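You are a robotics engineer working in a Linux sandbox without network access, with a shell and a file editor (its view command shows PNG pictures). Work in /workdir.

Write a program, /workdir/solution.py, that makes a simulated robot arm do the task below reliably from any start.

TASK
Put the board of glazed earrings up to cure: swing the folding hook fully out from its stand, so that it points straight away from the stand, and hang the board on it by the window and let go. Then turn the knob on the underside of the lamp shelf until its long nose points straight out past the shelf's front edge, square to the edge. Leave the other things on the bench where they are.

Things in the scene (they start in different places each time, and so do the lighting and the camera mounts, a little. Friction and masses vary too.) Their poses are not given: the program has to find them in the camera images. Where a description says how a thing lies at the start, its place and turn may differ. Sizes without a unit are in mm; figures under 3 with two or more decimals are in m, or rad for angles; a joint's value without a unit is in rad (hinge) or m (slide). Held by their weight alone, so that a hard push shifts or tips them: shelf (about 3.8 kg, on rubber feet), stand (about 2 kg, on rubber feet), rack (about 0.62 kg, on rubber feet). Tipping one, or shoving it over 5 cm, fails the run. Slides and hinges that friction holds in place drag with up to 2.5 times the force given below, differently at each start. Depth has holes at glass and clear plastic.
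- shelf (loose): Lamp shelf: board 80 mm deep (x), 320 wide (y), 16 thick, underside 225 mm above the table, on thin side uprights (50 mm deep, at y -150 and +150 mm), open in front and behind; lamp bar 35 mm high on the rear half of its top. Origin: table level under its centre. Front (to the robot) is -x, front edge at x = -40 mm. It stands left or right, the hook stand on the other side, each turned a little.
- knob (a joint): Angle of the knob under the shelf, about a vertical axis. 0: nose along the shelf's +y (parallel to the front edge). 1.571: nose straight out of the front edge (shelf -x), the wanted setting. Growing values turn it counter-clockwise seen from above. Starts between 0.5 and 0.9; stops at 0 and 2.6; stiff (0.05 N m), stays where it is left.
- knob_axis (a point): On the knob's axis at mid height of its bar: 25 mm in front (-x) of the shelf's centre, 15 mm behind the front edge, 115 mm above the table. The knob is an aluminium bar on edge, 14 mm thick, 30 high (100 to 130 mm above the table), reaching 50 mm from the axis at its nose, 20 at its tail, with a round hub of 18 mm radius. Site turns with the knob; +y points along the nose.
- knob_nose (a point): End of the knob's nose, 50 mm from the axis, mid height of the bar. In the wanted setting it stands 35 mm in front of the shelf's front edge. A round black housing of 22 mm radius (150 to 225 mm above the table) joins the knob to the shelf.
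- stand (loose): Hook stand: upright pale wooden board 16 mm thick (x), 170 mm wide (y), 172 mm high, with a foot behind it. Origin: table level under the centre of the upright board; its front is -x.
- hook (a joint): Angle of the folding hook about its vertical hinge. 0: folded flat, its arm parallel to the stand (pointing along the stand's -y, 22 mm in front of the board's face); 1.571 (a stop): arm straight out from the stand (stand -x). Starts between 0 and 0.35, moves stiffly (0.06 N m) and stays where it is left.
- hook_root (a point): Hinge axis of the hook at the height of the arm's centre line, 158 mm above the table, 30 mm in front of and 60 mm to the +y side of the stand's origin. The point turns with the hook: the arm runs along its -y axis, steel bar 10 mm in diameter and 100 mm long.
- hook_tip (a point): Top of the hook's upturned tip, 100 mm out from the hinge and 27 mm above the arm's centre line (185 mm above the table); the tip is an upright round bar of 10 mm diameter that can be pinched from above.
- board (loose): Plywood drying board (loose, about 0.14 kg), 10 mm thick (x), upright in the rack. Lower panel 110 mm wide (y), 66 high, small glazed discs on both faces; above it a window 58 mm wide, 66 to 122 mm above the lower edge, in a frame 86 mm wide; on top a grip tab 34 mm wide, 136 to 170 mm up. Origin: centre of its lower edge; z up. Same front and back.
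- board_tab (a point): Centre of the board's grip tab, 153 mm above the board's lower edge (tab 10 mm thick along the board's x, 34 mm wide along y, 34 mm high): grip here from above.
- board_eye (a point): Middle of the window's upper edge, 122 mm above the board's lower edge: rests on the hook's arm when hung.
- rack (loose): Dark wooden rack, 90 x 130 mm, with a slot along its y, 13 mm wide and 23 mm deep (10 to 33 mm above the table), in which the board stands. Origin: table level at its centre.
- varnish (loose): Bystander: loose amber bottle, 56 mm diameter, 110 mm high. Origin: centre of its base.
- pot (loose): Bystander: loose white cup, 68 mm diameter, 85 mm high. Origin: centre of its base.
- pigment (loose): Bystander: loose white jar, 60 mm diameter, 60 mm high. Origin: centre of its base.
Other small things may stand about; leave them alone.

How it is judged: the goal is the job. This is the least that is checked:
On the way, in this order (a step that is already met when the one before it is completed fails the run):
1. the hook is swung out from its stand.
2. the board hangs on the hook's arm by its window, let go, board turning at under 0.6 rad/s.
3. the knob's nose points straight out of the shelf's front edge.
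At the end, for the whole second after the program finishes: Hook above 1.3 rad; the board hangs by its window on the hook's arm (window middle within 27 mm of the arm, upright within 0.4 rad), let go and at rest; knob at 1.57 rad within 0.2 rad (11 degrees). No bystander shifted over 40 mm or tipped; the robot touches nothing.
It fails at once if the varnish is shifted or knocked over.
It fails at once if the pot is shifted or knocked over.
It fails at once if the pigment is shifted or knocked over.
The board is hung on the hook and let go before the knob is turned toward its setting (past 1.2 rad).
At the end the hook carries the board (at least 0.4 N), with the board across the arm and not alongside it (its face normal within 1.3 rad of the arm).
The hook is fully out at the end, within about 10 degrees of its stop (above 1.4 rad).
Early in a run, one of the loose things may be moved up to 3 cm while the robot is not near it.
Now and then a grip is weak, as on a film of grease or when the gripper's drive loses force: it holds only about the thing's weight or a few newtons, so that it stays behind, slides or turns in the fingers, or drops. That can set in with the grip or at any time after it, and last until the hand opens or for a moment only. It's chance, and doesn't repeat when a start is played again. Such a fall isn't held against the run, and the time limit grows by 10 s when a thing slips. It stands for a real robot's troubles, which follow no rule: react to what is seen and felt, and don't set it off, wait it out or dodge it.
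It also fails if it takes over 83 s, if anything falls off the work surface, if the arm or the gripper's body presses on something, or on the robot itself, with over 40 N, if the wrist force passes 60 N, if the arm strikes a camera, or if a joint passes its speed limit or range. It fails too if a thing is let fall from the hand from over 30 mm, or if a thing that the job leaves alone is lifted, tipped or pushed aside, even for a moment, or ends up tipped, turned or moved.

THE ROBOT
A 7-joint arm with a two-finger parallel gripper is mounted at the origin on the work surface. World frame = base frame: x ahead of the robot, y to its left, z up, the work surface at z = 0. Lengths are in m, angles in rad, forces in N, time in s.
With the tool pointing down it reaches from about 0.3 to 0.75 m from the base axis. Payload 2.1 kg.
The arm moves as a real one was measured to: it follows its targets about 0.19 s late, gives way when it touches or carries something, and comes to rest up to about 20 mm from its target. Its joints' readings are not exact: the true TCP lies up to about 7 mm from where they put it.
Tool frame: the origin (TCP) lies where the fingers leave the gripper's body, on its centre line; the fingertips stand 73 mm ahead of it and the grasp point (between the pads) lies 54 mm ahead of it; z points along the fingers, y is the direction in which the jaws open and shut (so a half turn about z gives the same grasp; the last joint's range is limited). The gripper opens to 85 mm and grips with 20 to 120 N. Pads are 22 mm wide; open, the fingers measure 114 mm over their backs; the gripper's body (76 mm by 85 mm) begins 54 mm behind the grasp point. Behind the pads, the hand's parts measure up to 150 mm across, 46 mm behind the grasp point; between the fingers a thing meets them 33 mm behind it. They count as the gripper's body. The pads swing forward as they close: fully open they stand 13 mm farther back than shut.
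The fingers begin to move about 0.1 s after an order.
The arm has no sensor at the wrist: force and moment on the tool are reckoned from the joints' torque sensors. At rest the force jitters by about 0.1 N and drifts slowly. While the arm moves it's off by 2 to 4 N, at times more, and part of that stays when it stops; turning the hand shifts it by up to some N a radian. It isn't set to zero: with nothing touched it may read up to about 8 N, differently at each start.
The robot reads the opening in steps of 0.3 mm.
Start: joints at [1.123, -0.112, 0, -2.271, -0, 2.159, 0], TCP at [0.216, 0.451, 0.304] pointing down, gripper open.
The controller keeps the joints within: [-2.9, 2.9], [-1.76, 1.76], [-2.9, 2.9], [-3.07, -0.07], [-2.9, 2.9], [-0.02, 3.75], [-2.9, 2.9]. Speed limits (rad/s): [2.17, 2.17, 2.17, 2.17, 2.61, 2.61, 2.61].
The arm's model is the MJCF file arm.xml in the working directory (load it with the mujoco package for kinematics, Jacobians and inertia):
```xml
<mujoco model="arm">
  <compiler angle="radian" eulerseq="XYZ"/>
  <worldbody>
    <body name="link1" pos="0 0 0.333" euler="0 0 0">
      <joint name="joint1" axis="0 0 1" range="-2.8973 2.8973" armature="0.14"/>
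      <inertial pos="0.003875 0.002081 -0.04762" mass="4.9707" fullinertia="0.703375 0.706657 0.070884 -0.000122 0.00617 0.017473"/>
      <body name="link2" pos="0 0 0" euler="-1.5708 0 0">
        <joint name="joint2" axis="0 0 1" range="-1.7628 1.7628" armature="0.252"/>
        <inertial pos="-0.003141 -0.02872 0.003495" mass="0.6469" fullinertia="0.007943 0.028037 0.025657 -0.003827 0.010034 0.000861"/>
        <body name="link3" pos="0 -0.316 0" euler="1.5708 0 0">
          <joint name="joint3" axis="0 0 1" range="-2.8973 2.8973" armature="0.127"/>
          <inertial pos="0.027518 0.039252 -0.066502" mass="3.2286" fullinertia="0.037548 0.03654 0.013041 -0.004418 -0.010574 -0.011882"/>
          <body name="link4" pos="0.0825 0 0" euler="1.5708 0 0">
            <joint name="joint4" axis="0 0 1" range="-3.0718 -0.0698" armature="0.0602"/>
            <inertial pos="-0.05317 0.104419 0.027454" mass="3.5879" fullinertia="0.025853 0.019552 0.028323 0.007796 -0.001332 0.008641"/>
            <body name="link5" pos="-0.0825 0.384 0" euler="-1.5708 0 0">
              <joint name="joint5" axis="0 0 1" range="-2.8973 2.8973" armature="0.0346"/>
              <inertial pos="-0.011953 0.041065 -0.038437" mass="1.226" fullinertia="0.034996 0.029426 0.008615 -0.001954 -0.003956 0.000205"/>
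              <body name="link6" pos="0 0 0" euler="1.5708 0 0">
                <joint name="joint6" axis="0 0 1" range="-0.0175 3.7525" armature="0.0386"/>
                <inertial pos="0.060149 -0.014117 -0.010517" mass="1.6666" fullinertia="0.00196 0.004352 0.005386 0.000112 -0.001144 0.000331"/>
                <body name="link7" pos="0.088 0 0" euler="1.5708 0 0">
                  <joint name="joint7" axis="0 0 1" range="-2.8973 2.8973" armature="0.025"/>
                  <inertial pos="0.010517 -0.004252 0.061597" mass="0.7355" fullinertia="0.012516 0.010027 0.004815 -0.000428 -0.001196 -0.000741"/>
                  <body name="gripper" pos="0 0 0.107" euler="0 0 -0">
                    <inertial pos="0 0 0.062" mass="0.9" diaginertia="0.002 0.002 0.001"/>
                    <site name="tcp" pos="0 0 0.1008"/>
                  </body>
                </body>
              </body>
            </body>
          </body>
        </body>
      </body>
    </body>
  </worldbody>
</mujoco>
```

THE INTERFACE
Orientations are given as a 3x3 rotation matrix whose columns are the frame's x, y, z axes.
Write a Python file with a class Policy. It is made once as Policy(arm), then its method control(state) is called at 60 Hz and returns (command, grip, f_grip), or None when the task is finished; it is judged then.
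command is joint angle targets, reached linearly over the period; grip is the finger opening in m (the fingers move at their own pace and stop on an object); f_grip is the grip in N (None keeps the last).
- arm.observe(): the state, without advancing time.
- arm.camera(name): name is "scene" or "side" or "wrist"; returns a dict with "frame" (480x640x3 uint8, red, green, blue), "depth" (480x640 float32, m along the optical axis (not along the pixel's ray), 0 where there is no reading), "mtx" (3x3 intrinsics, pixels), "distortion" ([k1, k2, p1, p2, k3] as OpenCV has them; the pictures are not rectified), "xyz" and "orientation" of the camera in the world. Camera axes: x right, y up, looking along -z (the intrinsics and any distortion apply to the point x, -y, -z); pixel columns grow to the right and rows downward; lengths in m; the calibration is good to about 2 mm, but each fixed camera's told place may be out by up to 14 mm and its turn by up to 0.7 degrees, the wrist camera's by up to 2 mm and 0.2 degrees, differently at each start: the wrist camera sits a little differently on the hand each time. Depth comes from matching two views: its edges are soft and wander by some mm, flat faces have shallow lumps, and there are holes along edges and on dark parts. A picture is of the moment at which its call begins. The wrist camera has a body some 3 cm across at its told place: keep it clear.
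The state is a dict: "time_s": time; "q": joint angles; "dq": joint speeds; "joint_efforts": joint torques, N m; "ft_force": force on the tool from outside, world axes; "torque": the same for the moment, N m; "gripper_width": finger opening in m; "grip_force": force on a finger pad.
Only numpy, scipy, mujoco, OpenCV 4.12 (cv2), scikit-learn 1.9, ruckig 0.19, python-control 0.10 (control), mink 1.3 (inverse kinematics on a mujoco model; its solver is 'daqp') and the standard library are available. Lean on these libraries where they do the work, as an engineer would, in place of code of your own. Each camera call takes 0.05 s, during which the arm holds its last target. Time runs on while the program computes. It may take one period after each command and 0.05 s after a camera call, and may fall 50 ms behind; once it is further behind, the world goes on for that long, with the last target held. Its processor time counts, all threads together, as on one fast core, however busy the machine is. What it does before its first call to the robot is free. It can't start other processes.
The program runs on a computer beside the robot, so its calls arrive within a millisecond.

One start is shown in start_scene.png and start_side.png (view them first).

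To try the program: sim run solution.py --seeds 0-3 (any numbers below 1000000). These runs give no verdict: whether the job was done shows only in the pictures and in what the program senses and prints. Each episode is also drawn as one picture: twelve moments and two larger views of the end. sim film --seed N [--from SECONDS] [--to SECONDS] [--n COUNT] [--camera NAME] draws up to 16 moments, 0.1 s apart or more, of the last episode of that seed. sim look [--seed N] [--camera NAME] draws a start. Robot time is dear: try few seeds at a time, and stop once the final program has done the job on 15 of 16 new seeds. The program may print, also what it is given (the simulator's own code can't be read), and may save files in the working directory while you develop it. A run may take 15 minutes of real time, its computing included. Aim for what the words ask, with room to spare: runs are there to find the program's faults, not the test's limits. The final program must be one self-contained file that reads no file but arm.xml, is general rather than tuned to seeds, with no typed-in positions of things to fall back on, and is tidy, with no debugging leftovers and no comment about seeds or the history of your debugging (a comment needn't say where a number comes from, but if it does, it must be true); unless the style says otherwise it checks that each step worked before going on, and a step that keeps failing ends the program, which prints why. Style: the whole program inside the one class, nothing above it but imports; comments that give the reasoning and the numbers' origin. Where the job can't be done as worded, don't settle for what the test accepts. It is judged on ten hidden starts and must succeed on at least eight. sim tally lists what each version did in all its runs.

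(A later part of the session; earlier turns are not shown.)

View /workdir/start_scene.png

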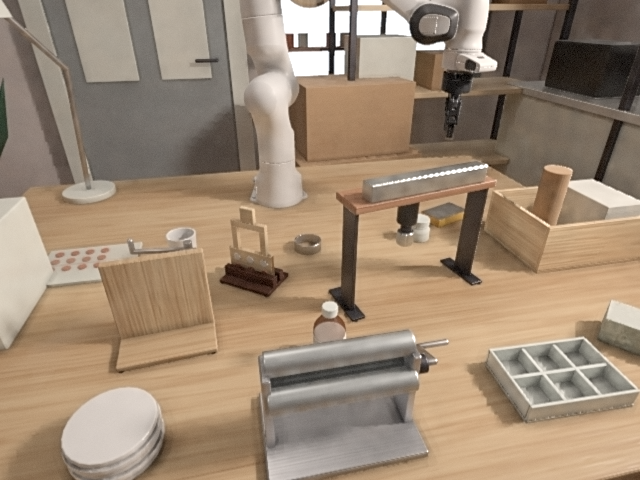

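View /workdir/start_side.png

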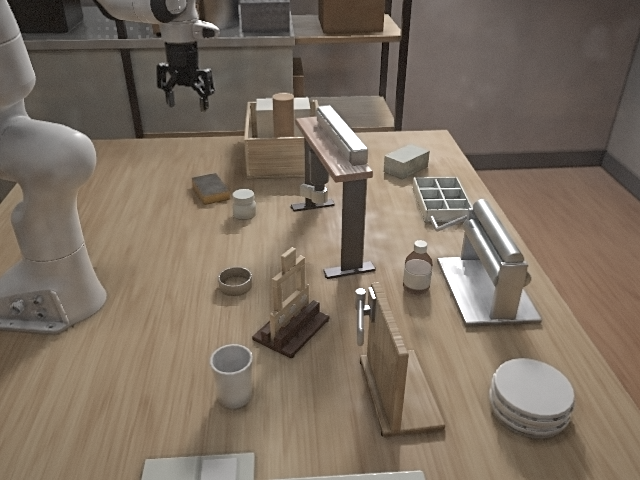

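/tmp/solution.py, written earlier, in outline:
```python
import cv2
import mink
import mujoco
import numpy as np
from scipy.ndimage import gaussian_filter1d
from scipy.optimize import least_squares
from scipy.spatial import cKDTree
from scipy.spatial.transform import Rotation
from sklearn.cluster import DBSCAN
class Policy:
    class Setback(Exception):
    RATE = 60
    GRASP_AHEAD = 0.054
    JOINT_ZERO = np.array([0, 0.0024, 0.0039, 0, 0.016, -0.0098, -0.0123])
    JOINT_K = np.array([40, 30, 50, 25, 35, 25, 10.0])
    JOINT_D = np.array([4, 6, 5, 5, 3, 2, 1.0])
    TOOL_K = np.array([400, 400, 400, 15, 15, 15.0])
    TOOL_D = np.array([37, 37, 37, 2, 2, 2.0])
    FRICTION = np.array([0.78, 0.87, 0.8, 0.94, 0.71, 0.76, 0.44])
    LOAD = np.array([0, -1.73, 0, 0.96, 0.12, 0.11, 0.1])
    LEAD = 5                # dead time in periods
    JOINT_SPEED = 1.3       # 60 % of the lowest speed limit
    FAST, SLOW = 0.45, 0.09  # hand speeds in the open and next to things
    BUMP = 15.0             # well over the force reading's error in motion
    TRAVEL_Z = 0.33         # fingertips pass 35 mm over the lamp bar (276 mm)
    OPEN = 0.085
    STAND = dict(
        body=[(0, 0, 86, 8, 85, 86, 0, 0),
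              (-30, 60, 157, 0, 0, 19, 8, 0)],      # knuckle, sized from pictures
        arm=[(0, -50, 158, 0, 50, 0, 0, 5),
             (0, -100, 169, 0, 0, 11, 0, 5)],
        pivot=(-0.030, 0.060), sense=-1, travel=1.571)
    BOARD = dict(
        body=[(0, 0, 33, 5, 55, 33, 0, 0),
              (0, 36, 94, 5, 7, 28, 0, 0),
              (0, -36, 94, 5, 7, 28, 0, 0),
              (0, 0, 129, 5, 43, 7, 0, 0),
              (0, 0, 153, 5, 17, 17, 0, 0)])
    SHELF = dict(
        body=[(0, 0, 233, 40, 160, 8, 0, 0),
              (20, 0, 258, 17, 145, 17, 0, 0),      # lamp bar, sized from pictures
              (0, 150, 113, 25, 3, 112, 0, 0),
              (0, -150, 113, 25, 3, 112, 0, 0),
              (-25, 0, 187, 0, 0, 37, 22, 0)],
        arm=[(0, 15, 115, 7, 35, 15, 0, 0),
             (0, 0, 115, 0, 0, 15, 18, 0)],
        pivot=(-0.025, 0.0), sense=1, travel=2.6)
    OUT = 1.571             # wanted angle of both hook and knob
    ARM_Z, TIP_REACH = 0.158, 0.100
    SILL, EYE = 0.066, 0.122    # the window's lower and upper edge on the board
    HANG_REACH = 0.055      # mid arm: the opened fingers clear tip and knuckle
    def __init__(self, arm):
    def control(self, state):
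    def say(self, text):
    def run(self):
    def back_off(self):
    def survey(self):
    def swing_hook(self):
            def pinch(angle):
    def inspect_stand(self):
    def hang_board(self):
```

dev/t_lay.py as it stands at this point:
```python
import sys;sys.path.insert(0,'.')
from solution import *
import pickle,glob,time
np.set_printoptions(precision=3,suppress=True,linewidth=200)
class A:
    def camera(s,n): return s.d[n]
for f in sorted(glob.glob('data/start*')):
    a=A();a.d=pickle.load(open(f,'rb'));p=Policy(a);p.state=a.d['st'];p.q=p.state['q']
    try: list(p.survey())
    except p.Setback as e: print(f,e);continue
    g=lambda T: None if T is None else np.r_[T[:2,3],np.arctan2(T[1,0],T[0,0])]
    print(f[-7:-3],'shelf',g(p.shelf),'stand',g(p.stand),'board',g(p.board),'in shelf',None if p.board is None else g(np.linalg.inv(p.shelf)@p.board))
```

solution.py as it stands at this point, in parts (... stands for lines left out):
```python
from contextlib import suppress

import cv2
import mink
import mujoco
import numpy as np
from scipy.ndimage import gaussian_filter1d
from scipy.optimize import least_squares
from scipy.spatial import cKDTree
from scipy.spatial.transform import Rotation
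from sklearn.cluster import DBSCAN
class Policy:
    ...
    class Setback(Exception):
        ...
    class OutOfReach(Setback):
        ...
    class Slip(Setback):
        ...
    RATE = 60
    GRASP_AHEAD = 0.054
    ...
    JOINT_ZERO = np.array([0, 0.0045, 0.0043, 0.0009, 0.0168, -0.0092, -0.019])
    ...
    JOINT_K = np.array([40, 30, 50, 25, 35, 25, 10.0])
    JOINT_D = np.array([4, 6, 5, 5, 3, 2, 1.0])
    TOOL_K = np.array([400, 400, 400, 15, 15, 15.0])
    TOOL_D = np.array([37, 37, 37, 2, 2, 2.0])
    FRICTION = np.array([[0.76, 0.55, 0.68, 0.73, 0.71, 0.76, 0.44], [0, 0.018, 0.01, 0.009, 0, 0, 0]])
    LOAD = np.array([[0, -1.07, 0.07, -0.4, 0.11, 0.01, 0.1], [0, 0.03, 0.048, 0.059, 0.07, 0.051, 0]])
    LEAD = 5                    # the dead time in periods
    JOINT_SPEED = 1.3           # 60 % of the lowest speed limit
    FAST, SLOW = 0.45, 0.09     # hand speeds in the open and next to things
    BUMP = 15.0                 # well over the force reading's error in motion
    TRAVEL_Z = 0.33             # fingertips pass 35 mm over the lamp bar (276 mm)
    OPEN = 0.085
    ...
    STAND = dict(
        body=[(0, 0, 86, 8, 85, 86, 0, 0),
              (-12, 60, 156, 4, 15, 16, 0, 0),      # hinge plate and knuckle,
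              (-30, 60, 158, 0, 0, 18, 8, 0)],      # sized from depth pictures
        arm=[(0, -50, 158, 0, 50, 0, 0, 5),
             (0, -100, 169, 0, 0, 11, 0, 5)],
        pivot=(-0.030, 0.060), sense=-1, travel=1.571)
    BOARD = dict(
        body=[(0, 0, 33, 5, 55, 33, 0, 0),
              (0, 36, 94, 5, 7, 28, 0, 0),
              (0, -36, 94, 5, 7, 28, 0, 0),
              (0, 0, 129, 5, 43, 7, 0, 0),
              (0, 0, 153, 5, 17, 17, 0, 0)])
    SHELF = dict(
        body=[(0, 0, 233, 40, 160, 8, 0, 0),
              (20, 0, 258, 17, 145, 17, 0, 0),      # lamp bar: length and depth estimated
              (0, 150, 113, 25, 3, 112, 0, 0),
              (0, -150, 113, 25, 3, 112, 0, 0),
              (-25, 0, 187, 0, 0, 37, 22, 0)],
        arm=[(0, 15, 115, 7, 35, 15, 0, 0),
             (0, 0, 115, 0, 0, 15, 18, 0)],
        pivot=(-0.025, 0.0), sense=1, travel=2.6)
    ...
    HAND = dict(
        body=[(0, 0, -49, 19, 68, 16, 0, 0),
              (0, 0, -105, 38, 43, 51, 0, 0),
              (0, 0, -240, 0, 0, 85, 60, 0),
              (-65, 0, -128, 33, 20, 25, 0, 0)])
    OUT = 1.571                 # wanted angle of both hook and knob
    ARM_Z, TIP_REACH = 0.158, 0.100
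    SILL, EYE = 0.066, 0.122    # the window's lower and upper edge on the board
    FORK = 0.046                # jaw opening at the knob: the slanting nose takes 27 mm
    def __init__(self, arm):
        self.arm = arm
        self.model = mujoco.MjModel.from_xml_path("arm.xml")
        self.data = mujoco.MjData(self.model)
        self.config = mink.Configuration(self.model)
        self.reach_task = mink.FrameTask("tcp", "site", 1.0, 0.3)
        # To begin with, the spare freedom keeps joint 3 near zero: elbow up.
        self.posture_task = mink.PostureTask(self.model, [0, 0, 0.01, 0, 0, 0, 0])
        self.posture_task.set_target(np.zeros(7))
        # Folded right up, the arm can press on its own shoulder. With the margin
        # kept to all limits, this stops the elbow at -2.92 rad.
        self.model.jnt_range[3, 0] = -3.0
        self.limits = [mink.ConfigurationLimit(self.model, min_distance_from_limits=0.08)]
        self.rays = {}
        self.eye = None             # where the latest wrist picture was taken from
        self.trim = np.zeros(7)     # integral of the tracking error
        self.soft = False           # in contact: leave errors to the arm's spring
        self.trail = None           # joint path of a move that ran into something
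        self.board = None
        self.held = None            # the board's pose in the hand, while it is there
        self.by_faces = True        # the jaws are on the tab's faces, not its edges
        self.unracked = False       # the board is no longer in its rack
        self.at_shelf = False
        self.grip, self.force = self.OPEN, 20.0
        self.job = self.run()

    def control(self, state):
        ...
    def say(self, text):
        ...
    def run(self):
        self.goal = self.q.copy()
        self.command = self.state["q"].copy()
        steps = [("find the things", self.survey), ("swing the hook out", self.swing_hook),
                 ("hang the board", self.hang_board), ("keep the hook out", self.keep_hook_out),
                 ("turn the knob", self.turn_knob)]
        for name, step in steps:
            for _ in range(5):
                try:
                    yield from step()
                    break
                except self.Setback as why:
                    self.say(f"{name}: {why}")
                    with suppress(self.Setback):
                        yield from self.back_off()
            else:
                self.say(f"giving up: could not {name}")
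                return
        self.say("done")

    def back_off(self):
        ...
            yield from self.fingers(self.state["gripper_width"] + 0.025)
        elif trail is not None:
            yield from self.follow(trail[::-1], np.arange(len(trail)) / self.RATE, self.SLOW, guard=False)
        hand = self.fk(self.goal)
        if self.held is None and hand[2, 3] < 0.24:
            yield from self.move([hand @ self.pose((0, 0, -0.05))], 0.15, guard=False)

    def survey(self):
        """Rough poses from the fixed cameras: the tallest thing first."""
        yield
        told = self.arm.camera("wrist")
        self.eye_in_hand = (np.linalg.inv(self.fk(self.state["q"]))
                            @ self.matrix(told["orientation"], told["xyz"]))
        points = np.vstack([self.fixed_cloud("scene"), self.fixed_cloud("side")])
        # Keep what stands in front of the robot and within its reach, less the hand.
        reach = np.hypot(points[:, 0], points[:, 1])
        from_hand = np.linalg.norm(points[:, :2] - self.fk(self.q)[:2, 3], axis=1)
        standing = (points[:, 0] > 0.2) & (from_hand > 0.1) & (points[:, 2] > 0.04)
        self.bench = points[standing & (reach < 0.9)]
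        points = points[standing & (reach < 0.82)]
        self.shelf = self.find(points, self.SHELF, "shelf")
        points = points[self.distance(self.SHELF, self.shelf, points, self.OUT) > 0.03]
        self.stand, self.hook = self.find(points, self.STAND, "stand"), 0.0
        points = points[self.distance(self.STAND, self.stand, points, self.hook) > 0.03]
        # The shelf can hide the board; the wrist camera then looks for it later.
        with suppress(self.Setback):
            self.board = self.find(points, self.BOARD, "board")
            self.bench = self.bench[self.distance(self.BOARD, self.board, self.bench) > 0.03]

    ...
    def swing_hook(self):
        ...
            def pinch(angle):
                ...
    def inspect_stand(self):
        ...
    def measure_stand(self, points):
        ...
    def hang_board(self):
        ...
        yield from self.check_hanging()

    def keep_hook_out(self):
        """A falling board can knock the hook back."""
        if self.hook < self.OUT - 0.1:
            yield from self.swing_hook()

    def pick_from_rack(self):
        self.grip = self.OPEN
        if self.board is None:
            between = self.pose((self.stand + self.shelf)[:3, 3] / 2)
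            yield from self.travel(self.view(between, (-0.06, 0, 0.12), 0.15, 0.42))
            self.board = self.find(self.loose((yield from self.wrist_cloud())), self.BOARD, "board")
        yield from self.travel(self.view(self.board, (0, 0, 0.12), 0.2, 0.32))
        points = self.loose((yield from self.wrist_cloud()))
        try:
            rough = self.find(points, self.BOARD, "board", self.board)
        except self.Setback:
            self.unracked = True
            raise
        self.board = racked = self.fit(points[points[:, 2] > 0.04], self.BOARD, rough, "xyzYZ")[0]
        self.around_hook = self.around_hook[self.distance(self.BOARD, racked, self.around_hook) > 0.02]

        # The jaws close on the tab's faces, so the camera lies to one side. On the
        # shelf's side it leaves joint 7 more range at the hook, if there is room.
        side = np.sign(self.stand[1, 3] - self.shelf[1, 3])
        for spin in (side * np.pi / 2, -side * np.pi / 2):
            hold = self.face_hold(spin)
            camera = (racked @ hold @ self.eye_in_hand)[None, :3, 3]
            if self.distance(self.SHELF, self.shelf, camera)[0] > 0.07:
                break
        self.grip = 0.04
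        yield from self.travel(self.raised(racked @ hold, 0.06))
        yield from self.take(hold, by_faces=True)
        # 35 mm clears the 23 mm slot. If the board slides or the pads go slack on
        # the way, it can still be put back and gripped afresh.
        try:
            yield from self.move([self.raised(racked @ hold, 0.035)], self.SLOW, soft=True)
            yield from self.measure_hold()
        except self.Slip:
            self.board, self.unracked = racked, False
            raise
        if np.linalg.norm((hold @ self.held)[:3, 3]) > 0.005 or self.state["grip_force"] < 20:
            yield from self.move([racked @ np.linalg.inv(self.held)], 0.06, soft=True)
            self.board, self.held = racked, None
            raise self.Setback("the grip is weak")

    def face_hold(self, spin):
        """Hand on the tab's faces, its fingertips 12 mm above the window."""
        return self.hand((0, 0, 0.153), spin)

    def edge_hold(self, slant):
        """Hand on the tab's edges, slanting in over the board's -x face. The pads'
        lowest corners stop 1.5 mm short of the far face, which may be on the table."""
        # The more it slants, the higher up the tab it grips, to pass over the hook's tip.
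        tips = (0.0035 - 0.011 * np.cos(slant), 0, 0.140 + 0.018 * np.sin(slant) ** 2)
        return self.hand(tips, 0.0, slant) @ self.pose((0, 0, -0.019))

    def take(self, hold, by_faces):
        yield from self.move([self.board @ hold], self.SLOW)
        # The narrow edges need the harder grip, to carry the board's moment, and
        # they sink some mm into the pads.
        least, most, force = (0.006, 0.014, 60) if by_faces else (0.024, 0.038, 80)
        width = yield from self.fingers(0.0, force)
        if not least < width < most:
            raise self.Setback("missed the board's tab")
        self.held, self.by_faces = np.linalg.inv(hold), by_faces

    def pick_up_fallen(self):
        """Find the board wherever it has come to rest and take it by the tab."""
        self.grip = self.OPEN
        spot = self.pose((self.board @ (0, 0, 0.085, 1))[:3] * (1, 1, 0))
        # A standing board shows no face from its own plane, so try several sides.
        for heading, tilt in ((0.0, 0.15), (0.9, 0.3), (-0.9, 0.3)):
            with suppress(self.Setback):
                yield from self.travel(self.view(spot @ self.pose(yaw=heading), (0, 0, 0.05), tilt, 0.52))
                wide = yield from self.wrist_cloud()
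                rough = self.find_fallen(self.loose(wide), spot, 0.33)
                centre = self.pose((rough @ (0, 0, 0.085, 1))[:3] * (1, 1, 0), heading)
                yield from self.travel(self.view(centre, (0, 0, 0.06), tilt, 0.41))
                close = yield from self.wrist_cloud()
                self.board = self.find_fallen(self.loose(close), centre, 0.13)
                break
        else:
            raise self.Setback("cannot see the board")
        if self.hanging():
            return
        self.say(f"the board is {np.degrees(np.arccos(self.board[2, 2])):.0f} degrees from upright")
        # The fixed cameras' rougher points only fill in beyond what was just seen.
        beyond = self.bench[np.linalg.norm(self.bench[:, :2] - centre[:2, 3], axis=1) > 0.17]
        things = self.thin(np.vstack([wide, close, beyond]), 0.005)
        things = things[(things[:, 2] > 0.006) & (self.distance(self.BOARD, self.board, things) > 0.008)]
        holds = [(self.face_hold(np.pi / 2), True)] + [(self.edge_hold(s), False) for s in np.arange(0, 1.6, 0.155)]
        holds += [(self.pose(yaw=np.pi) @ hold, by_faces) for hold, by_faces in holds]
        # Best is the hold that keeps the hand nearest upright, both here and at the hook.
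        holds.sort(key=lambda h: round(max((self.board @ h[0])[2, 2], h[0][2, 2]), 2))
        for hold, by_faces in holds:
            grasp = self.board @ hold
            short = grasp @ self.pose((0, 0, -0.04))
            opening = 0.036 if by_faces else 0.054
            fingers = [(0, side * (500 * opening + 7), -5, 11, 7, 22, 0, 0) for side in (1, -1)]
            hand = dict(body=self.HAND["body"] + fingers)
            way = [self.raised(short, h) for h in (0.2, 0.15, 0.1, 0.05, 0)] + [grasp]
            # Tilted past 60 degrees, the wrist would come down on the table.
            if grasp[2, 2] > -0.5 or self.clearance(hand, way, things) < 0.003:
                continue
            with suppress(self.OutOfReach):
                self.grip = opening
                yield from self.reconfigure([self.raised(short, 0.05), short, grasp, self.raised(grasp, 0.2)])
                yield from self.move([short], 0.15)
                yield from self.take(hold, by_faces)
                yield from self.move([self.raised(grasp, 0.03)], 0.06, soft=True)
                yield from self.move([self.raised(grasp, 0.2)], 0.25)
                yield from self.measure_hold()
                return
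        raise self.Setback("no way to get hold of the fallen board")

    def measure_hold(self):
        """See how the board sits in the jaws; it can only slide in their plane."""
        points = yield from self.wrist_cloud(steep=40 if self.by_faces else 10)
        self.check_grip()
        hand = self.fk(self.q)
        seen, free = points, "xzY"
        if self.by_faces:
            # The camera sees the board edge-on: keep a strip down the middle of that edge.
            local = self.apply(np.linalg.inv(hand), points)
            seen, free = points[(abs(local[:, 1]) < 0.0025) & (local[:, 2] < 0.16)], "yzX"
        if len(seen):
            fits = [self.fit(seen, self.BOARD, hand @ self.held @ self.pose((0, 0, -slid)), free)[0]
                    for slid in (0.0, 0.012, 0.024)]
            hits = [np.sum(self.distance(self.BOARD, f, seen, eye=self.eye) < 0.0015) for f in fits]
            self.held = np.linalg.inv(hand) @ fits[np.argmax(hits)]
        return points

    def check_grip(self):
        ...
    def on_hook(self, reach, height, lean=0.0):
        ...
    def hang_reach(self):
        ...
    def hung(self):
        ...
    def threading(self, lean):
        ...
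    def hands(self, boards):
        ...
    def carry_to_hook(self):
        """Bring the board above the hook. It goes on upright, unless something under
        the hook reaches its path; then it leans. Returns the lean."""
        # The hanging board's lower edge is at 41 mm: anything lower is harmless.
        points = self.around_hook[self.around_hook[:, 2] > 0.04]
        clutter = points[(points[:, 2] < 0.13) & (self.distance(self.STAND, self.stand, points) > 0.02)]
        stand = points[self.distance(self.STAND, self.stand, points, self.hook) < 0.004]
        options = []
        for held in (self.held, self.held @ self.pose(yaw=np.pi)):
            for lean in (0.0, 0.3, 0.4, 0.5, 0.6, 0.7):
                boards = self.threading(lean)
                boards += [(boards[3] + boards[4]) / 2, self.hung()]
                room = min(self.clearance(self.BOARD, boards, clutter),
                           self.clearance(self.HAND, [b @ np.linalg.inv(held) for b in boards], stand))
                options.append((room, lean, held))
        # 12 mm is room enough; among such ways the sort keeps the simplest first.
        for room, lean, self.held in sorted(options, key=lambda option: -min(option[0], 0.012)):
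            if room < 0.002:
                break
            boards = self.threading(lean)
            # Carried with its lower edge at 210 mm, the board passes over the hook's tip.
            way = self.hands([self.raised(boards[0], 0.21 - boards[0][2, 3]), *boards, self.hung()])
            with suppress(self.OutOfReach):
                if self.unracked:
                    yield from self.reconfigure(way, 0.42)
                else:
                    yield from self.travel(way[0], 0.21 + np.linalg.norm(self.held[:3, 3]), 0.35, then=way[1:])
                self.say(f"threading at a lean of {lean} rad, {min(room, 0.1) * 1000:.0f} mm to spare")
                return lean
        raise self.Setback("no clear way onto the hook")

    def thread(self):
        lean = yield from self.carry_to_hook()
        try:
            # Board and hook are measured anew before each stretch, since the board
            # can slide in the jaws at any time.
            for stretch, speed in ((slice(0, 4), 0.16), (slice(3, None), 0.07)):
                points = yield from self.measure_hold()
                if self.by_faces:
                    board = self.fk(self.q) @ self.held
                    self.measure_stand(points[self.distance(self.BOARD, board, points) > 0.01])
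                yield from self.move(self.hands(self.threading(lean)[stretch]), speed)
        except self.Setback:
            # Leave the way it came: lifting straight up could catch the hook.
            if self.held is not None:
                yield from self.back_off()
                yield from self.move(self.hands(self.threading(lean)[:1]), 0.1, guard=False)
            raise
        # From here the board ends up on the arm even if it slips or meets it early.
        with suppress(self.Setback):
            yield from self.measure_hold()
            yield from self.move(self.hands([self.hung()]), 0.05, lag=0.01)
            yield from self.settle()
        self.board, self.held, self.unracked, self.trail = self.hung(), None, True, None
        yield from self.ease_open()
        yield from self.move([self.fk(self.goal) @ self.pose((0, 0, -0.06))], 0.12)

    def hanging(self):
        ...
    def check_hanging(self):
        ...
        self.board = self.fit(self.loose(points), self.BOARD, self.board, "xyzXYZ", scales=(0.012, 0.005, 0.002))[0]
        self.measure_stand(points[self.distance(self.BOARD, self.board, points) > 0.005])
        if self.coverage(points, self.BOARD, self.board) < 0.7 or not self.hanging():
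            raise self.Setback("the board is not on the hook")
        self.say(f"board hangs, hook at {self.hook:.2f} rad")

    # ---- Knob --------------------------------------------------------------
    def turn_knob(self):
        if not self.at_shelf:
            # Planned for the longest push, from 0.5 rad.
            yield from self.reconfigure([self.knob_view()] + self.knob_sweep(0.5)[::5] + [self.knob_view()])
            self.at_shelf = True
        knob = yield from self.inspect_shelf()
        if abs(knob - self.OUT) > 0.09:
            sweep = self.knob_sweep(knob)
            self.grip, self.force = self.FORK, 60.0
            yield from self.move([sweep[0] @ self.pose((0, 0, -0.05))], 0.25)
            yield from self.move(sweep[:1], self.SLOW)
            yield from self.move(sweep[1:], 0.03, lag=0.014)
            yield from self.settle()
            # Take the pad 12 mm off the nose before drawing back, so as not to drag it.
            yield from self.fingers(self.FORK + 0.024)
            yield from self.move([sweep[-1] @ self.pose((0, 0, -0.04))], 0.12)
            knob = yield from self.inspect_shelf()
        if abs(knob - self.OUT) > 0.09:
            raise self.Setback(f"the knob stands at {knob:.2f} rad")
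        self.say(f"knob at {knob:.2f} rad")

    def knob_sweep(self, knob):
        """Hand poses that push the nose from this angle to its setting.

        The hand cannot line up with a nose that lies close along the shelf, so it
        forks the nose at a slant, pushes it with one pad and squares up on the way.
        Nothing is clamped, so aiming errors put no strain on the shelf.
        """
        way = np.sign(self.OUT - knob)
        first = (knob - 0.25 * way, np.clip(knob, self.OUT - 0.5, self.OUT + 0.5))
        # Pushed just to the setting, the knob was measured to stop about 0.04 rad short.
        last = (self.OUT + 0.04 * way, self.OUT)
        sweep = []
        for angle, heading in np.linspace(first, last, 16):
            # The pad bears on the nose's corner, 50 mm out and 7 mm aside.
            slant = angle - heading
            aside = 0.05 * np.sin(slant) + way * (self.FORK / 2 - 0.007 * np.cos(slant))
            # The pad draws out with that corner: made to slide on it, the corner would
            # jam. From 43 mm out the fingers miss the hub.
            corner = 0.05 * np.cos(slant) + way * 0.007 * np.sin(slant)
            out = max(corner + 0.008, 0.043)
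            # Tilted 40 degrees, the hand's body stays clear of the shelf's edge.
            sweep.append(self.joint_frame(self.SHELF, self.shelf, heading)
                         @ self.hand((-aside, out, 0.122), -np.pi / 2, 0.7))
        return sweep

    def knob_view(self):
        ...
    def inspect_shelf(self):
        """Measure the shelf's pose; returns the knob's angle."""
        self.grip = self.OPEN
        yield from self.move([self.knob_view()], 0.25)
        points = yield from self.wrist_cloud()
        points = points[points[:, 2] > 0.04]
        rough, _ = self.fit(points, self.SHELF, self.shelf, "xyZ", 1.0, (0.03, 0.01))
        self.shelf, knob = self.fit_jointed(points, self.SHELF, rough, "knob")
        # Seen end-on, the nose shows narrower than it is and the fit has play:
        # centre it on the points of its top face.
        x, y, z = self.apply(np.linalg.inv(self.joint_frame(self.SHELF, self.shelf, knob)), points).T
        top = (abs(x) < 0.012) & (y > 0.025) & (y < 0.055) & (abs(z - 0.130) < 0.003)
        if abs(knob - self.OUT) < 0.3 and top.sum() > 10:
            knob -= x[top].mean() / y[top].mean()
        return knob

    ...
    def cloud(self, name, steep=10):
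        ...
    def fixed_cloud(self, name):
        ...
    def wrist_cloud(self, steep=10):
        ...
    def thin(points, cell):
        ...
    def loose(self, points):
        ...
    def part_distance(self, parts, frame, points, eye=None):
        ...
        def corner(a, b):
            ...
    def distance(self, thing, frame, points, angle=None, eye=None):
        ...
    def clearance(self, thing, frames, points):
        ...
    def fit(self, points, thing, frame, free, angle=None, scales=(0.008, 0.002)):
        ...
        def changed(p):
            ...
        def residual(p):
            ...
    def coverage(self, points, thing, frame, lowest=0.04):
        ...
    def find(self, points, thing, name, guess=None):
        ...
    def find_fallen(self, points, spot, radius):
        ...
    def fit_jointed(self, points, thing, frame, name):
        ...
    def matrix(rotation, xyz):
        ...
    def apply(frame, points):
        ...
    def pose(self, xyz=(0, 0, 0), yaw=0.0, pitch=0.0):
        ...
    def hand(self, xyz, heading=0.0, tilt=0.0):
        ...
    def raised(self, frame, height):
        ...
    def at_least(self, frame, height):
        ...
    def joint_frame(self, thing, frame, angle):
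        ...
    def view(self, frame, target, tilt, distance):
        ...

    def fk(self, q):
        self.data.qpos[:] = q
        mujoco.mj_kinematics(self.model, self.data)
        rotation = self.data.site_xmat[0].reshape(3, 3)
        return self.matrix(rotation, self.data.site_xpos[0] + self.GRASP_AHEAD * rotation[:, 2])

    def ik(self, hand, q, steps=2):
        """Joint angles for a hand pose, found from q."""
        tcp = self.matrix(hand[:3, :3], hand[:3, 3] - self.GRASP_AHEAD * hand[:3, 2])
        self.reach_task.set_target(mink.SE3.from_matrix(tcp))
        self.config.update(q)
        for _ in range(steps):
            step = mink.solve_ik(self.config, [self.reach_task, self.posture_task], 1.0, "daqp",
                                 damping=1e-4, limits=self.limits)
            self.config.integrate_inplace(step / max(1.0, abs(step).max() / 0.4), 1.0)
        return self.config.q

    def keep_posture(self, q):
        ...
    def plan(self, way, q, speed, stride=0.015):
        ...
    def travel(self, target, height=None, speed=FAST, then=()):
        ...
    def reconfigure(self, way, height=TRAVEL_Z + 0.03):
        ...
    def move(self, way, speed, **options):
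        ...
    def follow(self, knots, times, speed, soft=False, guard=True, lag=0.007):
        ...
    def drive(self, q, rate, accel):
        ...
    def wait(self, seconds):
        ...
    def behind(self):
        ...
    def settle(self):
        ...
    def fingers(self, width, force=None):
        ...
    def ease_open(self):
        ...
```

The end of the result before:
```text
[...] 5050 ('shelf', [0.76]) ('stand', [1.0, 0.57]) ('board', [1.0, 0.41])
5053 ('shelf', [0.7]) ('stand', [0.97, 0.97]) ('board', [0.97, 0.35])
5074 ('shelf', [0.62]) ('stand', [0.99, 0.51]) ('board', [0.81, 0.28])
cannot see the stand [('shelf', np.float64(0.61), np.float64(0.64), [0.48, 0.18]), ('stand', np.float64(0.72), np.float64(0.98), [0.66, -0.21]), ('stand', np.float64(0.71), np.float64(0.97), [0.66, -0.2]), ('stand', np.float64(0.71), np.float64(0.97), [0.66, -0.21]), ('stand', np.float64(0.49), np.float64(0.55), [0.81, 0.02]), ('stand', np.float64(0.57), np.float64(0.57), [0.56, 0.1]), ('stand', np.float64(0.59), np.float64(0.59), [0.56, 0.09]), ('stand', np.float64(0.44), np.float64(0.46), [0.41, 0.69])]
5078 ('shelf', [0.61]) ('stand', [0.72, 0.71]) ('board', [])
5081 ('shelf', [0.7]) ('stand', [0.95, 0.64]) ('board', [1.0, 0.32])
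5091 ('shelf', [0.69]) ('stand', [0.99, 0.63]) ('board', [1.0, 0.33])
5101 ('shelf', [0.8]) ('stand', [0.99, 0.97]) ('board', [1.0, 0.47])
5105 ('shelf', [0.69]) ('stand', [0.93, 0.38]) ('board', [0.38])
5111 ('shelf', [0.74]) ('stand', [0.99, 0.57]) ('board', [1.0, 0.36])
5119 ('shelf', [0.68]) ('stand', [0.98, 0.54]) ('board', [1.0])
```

```bash
cd /workdir && python - <<'E'
import sys;sys.path.insert(0,'.');sys.path.insert(0,'dev')
from solution import *
import pickle
class A:
    def camera(s,n): return s.d[n]
a=A();a.d=pickle.load(open('data/start_5078.pk','rb'));p=Policy(a)
im=np.zeros((900,1100,3),np.uint8)
for n,c in(('scene',(0,0,255)),('side',(0,255,0))):
    P=p.fixed_cloud(n);P=P[P[:,2]>.09]
    for x,y,z in P: cv2.circle(im,(int((.4-y)*1400),int((.9-x)*1400)),1,c,-1)
cv2.imwrite('pics/m.png',im)
E
```

View /workdir/pics/m.png

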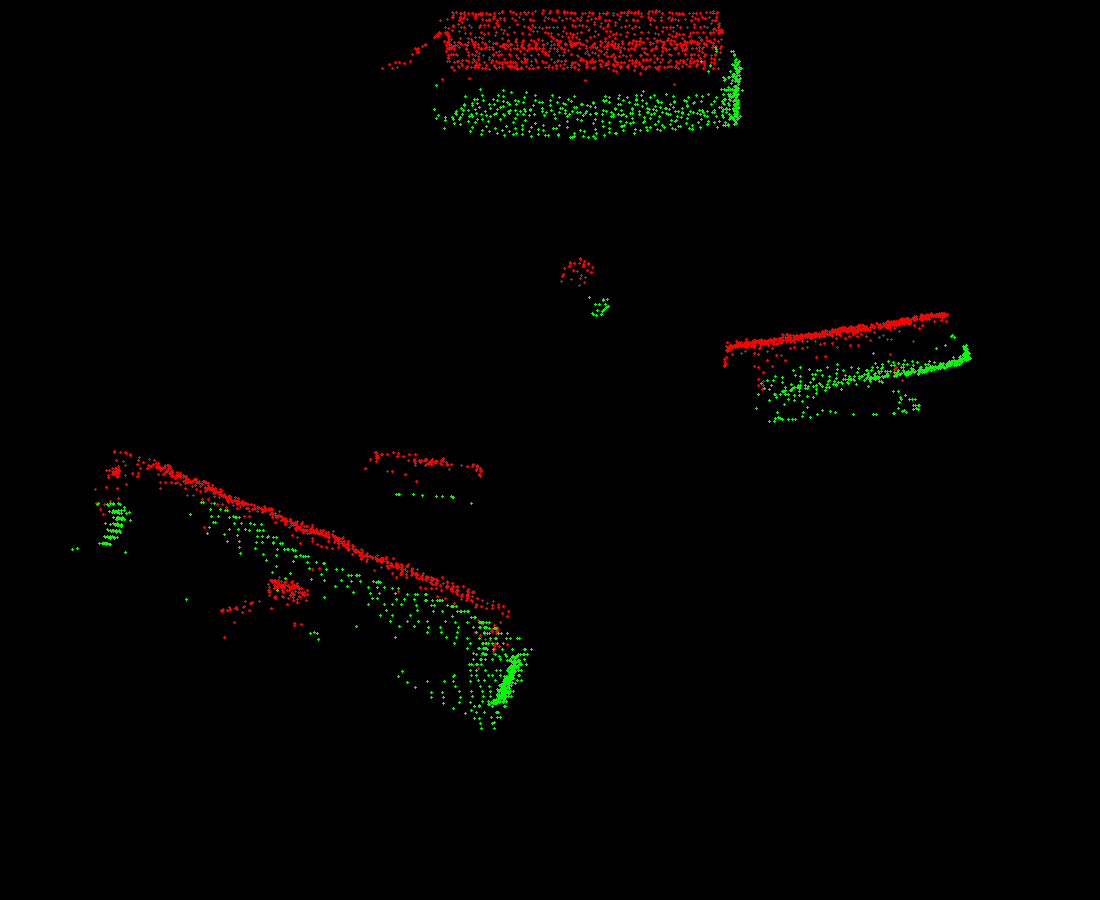

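```bash
cd /workdir && cat > dev/e17.py <<'E'
exec(open('dev/ed.py').read())
R('''                 ("hang the board", self.hang_board), ("keep the hook out", self.keep_hook_out),
                 ("turn the knob", self.turn_knob)]''','''                 ("measure the shelf", self.measure_shelf), ("hang the board", self.hang_board),
                 ("keep the hook out", self.keep_hook_out), ("turn the knob", self.turn_knob)]''')
B('    def survey(self):','        # Keep what stands in front','''    def survey(self):
        """Rough poses from the fixed cameras."""
        yield
        told = self.arm.camera("wrist")
        self.eye_in_hand = (np.linalg.inv(self.fk(self.state["q"]))
                            @ self.matrix(told["orientation"], told["xyz"]))
        clouds = [self.fixed_cloud("scene"), self.fixed_cloud("side")]
        # Together they see the most, but their mounts' errors can add up to over
        # 20 mm and show everything twice. Each is then tried alone.
        for points in (np.vstack(clouds), clouds[0]):
            with suppress(self.Setback):
                return self.sort_out(points)
        self.sort_out(clouds[1])

    def sort_out(self, points):
        """Pick out the things, the tallest first."""
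''')
B('    def pick_from_rack(self):','        points = self.loose((yield from self.wrist_cloud()))\n        try:','''    def measure_shelf(self):
        """The rack can stand hard by the shelf, so the pick must know where that is."""
        yield from self.travel(self.view(self.shelf, (0, 0, 0.2), 0.35, 0.36))
        points = yield from self.wrist_cloud()
        self.shelf = self.fit(points[points[:, 2] > 0.19], self.SHELF, self.shelf, "xyZ",
                              scales=(0.03, 0.01, 0.003))[0]

    def shelf_gap(self, a, b):
        """How near the straight line from a to b comes to the shelf, at its top's height."""
        line = np.linspace(a, b, 30)
        return self.distance(self.SHELF, self.shelf, line[line[:, 2] > 0.22]).min()

    def face_board(self):
        """Look at the board from its front or, if the shelf is in the way, from aside or behind."""
        views = [self.view(self.board @ self.pose(yaw=heading), (0, 0, 0.12), 0.2, 0.34)
                 for heading in (0, 0.6, -0.6, 2.6, -2.6)]
        middle = self.raised(self.board, 0.12)[:3, 3]
        # Half the board's width, 55 mm, is as wide a berth as the line of sight needs.
        for view in sorted(views, key=lambda v: -min(self.shelf_gap((v @ self.eye_in_hand)[:3, 3], middle), 0.055)):
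            with suppress(self.OutOfReach):
                return (yield from self.travel(view, view[2, 3]))
        raise self.Setback("cannot get a view of the board")

    def pick_from_rack(self):
        self.grip = self.OPEN
        if self.board is None:
            between = self.pose((self.stand + self.shelf)[:3, 3] / 2)
            yield from self.travel(self.view(between, (-0.06, 0, 0.12), 0.15, 0.42))
            self.board = self.find(self.loose((yield from self.wrist_cloud())), self.BOARD, "board")
        yield from self.face_board()
''')
B("\n        # The jaws close on the tab's faces, so the camera lies","        # 35 mm clears",'''        hold, by_faces = yield from self.reach_for_tab()
        yield from self.take(hold, by_faces)
''')
R('''            raise self.Setback("the grip is weak")

    def face_hold(self, spin):
        """Hand on the tab's faces, its fingertips 12 mm above the window."""
        return self.hand((0, 0, 0.153), spin)
''','''            raise self.Setback("the grip is weak")
        # A slanting hand draws the board out from under the shelf's edge before it rises.
        if hold[2, 2] > -0.99:
            yield from self.move([self.raised(racked @ hold, 0.035) @ self.pose((0, 0, -0.06))], 0.15)

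    def reach_for_tab(self):
        """Bring the hand up to the racked board, in the simplest hold that keeps hand
        and board off the shelf on the way in and out. Returns the hold."""
        # A point every 6 mm on the shelf, within the hand's size of the tab.
        grid = self.apply(self.shelf, np.mgrid[-48:48:17j, -162:162:55j, 102:276:30j].reshape(3, -1).T / 1000)
        grid = grid[np.linalg.norm(grid[:, :2] - self.board[:2, 3], axis=1) < 0.17]
        shelf = grid[abs(self.distance(self.SHELF, self.shelf, grid)) < 0.003]
        # The faces give the surer grip. Across them the hand is 136 mm wide, but only
        # 76 mm when it holds the edges, and slanting takes it further from the shelf.
        # With the camera on the shelf's side, joint 7 has more range at the hook.
        side = np.sign(self.stand[1, 3] - self.shelf[1, 3])
        holds = []
        for slant in (0.0, 0.3, 0.5, 0.7, 0.9):
            holds += [(self.face_hold(spin * np.pi / 2, slant), True) for spin in (side, -side)]
            holds += [(self.pose(yaw=turn) @ self.edge_hold(slant), False) for turn in (0, np.pi)]
        for room, (hold, by_faces) in product((0.015, 0.005), holds):
            grasp = self.board @ hold
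            short = grasp @ self.pose((0, 0, -0.06))
            out = [grasp, self.raised(grasp, 0.035)] + [self.raised(short, h) for h in np.arange(0.035, 0.2, 0.025)]
            hand, opening = self.open_hand(by_faces)
            if (self.clearance(hand, out + [short, (short + grasp) / 2], shelf) > room
                    and self.clearance(self.BOARD, [p @ np.linalg.inv(hold) for p in out], shelf) > 0.005):
                with suppress(self.OutOfReach):
                    self.grip = opening
                    yield from self.travel(short, self.TRAVEL_Z, 0.35, then=out)
                    return hold, by_faces
        raise self.Setback("no room to take hold of the board")

    def open_hand(self, by_faces):
        """The hand's shape with its fingers parted for the tab, and that opening."""
        opening = 0.038 if by_faces else 0.054
        fingers = [(0, side * (500 * opening + 7), -5, 11, 7, 22, 0, 0) for side in (1, -1)]
        return dict(body=self.HAND["body"] + fingers), opening

    def face_hold(self, spin, slant=0.0):
        """Hand on the tab's faces, its fingertips 12 mm above the window."""
        return self.hand((0, 0, 0.153), spin, slant)
''')
B('            opening = 0.036 if by_faces','            # Tilted past 60','''            hand, opening = self.open_hand(by_faces)
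            way = [self.raised(short, h) for h in np.arange(0, 0.21, 0.025)] + [grasp]
''')
R('from contextlib import suppress\n','from contextlib import suppress\nfrom itertools import product\n')
R('''        for held in (self.held, self.held @ self.pose(yaw=np.pi)):
''','''        # Front and back are alike. A hand on the edges had best lean away from the stand.
        fronts = (self.held, self.held @ self.pose(yaw=np.pi))
        for held in fronts if self.by_faces or self.held[0, 0] > 0 else fronts[::-1]:
''')
B("            # Carried with its lower edge at 210","                self.say(f\"threading",'''            # Carried with its lower edge at 210 mm, the board passes over the hook's tip.
            # At 320 mm it passes over the lamp bar, even if the arm's path dips.
            ends = [(*pose[:2, 3], 0.24) for pose in (self.fk(self.q), boards[0])]
            height = (0.21 if self.shelf_gap(*ends) > 0.085 else 0.32) + np.linalg.norm(self.held[:3, 3])
            way = self.hands([self.at_least(boards[0], 0.21), *boards, self.hung()])
            with suppress(self.OutOfReach):
                if self.unracked:
                    yield from self.reconfigure(way, max(height, 0.42))
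                else:
                    yield from self.travel(way[0], height, 0.35, then=way[1:])
''')
R('''                if self.by_faces:
                    board = self.fk(self.q) @ self.held
''','''                # Only an upright hand on the faces gives the camera a view of the hook.
                if self.by_faces and self.held[2, 2] < -0.93:
                    board = self.fk(self.q) @ self.held
''')
B('    def turn_knob(self):','            yield from self.move(sweep[:1], self.SLOW)','''    def turn_knob(self):
        if not self.at_shelf:
            yield from self.reconfigure([self.knob_view()] + self.knob_sweep()[::4] + [self.knob_view()])
            self.at_shelf = True
        yield from self.inspect_shelf()
        if abs(self.knob - self.OUT) > 0.09:
            short, *sweep = self.knob_sweep()
            self.grip, self.force = self.FORK, 60.0
            # If this posture does not suit the push as now measured, another is sought.
            yield from self.travel(short, speed=0.25, then=sweep)
''')
R("            knob = yield from self.inspect_shelf()\n        if abs(knob - self.OUT) > 0.09:","            yield from self.inspect_shelf()\n        if abs(self.knob - self.OUT) > 0.09:")
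R('stands at {knob:.2f}','stands at {self.knob:.2f}');R('knob at {knob:.2f}','knob at {self.knob:.2f}')
R('''    def knob_sweep(self, knob):
        """Hand poses that push the nose from this angle to its setting.
''','''    def knob_sweep(self):
        """Hand poses: one 50 mm short of the nose, then those that push it to its setting.
''')
R('''        way = np.sign(self.OUT - knob)
        first = (knob - 0.25 * way, np.clip(knob, self.OUT''','''        way = np.sign(self.OUT - self.knob)
        first = (self.knob - 0.25 * way, np.clip(self.knob, self.OUT''')
R("        return sweep\n","        return [sweep[0] @ self.pose((0, 0, -0.05))] + sweep\n")
R('''        """Measure the shelf's pose; returns the knob's angle."""''','''        """Measure the shelf's pose and the knob's angle."""''')
R("        return knob\n","        self.knob = knob\n")
R("        self.at_shelf = False\n","        self.at_shelf = False\n        self.knob = 0.5             # until it is measured, plan for the longest push\n")
R('''    def ik(self, hand, q, steps=2):
        """Joint angles for a hand pose, found from q."""''','''    def ik(self, hand, q, steps=8):
        """Joint angles for a hand pose, found from q. Near a singularity it takes more steps."""''')
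R('''abs(step).max() / 0.4), 1.0)
''','''abs(step).max() / 0.4), 1.0)
            if abs(step).max() < 0.02:
                break
''')
W()
E
python dev/e17.py && cat > dev/mc.py <<'E'
# kinematics-only run of the whole job on sampled layouts, with clearance from the shelf along the path
import sys;sys.path.insert(0,'.')
from solution import *
import pickle,time
from multiprocessing import Pool
np.set_printoptions(precision=3,suppress=True,linewidth=200)
EIH=np.array([[0,-.9527,-.304,-.078],[-1,0,0,0],[0,.304,-.9527,-.124],[0,0,0,1]])
class D(Policy):
    def say(s,t): s.said.append(t)
    def drive(s,q,r,a): s.command=s.goal-s.JOINT_ZERO;s.Q.append((s.phase,s.goal.copy(),r,s.held,s.grip))
    def survey(s):
        s.hook=0.;s.n=0;s.k=[s.k0,1.57];s.true=s.shelf;g=s.g;s.shelf=s.shelf@s.pose((*g.normal(0,.012,2),0),g.normal(0,.03));yield
    def wrist_cloud(s,*a,**k): yield from s.wait(.2);return np.zeros((0,3))
    def find(s,p,t,n,g=None): return g
    def fit(s,p,t,f,fr,a=None,scales=None): return (s.true@s.pose((*s.g.normal(0,.002,2),0),s.g.normal(0,.005)) if t is s.SHELF else f),a
    def fit_jointed(s,p,t,f,n):
        if n=='knob': s.phase='knob';return f,s.k[s.pushed]
        s.n+=1;return f,(0. if s.n<4 else 1.571)
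    def fingers(s,w,f=None):
        if s.phase=='knob': s.pushed=1
        yield from s.wait(.4);return .03 if f==80 else .01
    def measure_hold(s): yield from s.wait(.3);return np.zeros((0,3))
    def take(s,h,b): s.hold=('F' if b else 'E')+f'{np.arccos(-h[2,2]):.1f}'+('b' if h[0,0]<-.1 else '');yield from super().take(h,b)
    def reconfigure(s,*a): s.rc+=1;yield from super().reconfigure(*a)
    def coverage(s,*a): return 1
    def check_grip(s): pass
    def behind(s): return 0
    def follow(s,*a,**k):
        k['guard']=False;yield from super().follow(*a,**k)
def one(seed):
    g=np.random.default_rng(seed);p=D(None);tight=sys.argv[2]=='t'
    grid=np.mgrid[-48:48:25j,-162:162:82j,20:276:65j].reshape(3,-1).T/1000;S=grid[abs(p.distance(p.SHELF,np.eye(4),grid))<.002]
    while 1:
        sd=g.choice([-1,1])
        sh=p.pose((g.uniform(.48,.70),sd*g.uniform(.11,.37),0),np.clip(g.normal(0,.3),-.66,.66));st=p.pose((g.uniform(.48,.69),-sd*g.uniform(.16,.37),0),g.uniform(-.34,.34))
        b=p.pose((g.uniform(.41,.61),g.uniform(-.145,.145),.01),g.uniform(-.7,.7));l=(np.linalg.inv(sh)@b)[:2,3]
        if np.hypot(*sh[:2,3])>.74 or np.hypot(*st[:2,3])>.73 or np.linalg.norm((b-st)[:2,3])<.19 or np.linalg.norm((sh-st)[:2,3])<.32: continue
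        if abs(l[0])<.072 and abs(l[1])<.2: continue
        SW=p.apply(sh,S)
        if p.distance(p.BOARD,b,SW).min()<.02 or p.part_distance([(0,0,10,45,65,20,0,0)],b,SW).min()<.015: continue
        if not tight or abs(l[0])<.13 and abs(l[1])<.23: break
    p.g=g;p.shelf,p.stand,p.board,p.eye_in_hand=sh,st,b,EIH;p.Q=[];p.phase='a';p.said=[];p.k0=g.uniform(.5,.9);p.pushed=0;p.rc=0;p.hold='-';t=0
    q=np.array([1.123,-.112,0,-2.271,0,2.159,0]);c=time.process_time()
    while (r:=p.control(dict(time_s=t,q=q,ft_force=np.zeros(3),gripper_width=.01,grip_force=60))) is not None: q=r[0];t+=1/60
    c=time.process_time()-c;m=dict(hand=1,board=1,link=1,stand=1,bs=1)
    g2=np.mgrid[-10:10:6j,-86:86:30j,100:174:13j].reshape(3,-1).T/1000;ST=p.apply(st,g2[abs(p.distance(p.STAND,np.eye(4),g2))<.003])
    for ph,q,r,held,grip in p.Q[::3]:
        H=p.fk(q)
        if np.linalg.norm((H-sh)[:3,3])<.55:
            near=SW[np.linalg.norm(SW-H[:3,3],axis=1)<.3]
            if len(near):
                hand=dict(body=p.HAND['body']+([] if ph=='knob' else [(0,s*(500*max(grip,.02)+7),-5,11,7,22,0,0) for s in(1,-1)]))
                m['hand']=min(m['hand'],p.distance(hand,H,near).min())
                if held is not None: m['board']=min(m['board'],p.distance(p.BOARD,H@held,near).min())
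            X=p.data.xpos;L=np.vstack([np.linspace(X[3],X[4],3),np.linspace(X[4],X[5],12),X[7:8]]);m['link']=min(m['link'],p.distance(p.SHELF,sh,L).min()-.065)
        m['stand']=min(m['stand'],p.distance(p.HAND,H,ST).min())
        if held is not None: m['bs']=min(m['bs'],p.distance(p.BOARD,H@held,ST).min())
    Q=np.array([x[1] for x in p.Q]);bad=[s for s in p.said if ':' in s]
    ok=p.said[-1]=='done'
    return seed,ok,p.hold,p.rc,round(t),round(c,1),{k:round(v*1e3) for k,v in m.items()},np.r_[l,np.arctan2(b[1,0],b[0,0])-np.arctan2(sh[1,0],sh[0,0])],sh[:2,3],bad[:1]
if __name__=='__main__':
    R=Pool().map(one,range(int(sys.argv[1])))
    for r in R:
        if not r[1] or r[-1] or min(r[6].values())<10 or len(sys.argv)>3: print(*r)
    from collections import Counter
    print(sum(r[1] for r in R),'of',len(R),Counter(r[2] for r in R),'t max',max(r[4] for r in R),'cpu max',max(r[5] for r in R),Counter(r[3] for r in R))
E
nproc; export OMP_NUM_THREADS=1 OPENBLAS_NUM_THREADS=1; time python dev/mc.py 80 t; python dev/t_lay.py | grep -E "5078|5025|cannot"
```

```text
4
0 False E0.0b 60 20 0.7 {'hand': 24, 'board': 57, 'link': 90, 'stand': 47, 'bs': 170} [ 0.105  0.148 -0.282] [ 0.559 -0.259] ['hang the board: no clear way onto the hook']
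15 False E0.0b 60 20 0.7 {'hand': 33, 'board': 63, 'link': 90, 'stand': 47, 'bs': 116} [ 0.11   0.105 -0.16 ] [ 0.547 -0.145] ['hang the board: no clear way onto the hook']
49 False F0.7 7 34 0.6 {'hand': 8, 'board': 15, 'link': 155, 'stand': 36, 'bs': 70} [-0.076  0.091  1.055] [ 0.49  -0.145] ['turn the knob: out of reach']
50 False F0.0 5 31 0.3 {'hand': 41, 'board': 66, 'link': 140, 'stand': 47, 'bs': 70} [-0.11  -0.228  0.043] [0.497 0.155] ['turn the knob: out of reach']
54 False F0.0 5 31 0.3 {'hand': 4, 'board': -4, 'link': 126, 'stand': 47, 'bs': 70} [-0.11  -0.218 -0.166] [0.489 0.118] ['turn the knob: out of reach']
59 False F0.0 5 32 0.3 {'hand': 23, 'board': 45, 'link': 85, 'stand': 47, 'bs': 70} [ 0.124 -0.135  0.739] [0.483 0.127] ['turn the knob: out of reach']
73 False E0.0b 60 22 0.6 {'hand': 20, 'board': 53, 'link': 90, 'stand': 47, 'bs': 340} [ 0.101 -0.059  0.301] [0.49 0.19] ['hang the board: no clear way onto the hook']
73 of 80 Counter({'F0.0': 31, 'E0.0': 25, 'E0.3': 11, 'E0.0b': 7, 'F0.9': 1, 'E0.5': 1, 'E0.3b': 1, 'E0.7': 1, 'F0.7': 1, 'E0.9': 1}) t max 46 cpu max 0.7 Counter({1: 69, 60: 3, 2: 3, 5: 3, 4: 1, 7: 1})
5025 shelf [ 0.521  0.193 -0.227] stand [ 0.619 -0.269 -0.044] board [0.586 0.137 0.705] in shelf [ 0.076 -0.04   0.931]
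5078 shelf [ 0.467  0.181 -0.399] stand [ 0.624 -0.223  0.173] board None in shelf None

real	0m24.596s
user	1m31.294s
sys	0m1.137s
```

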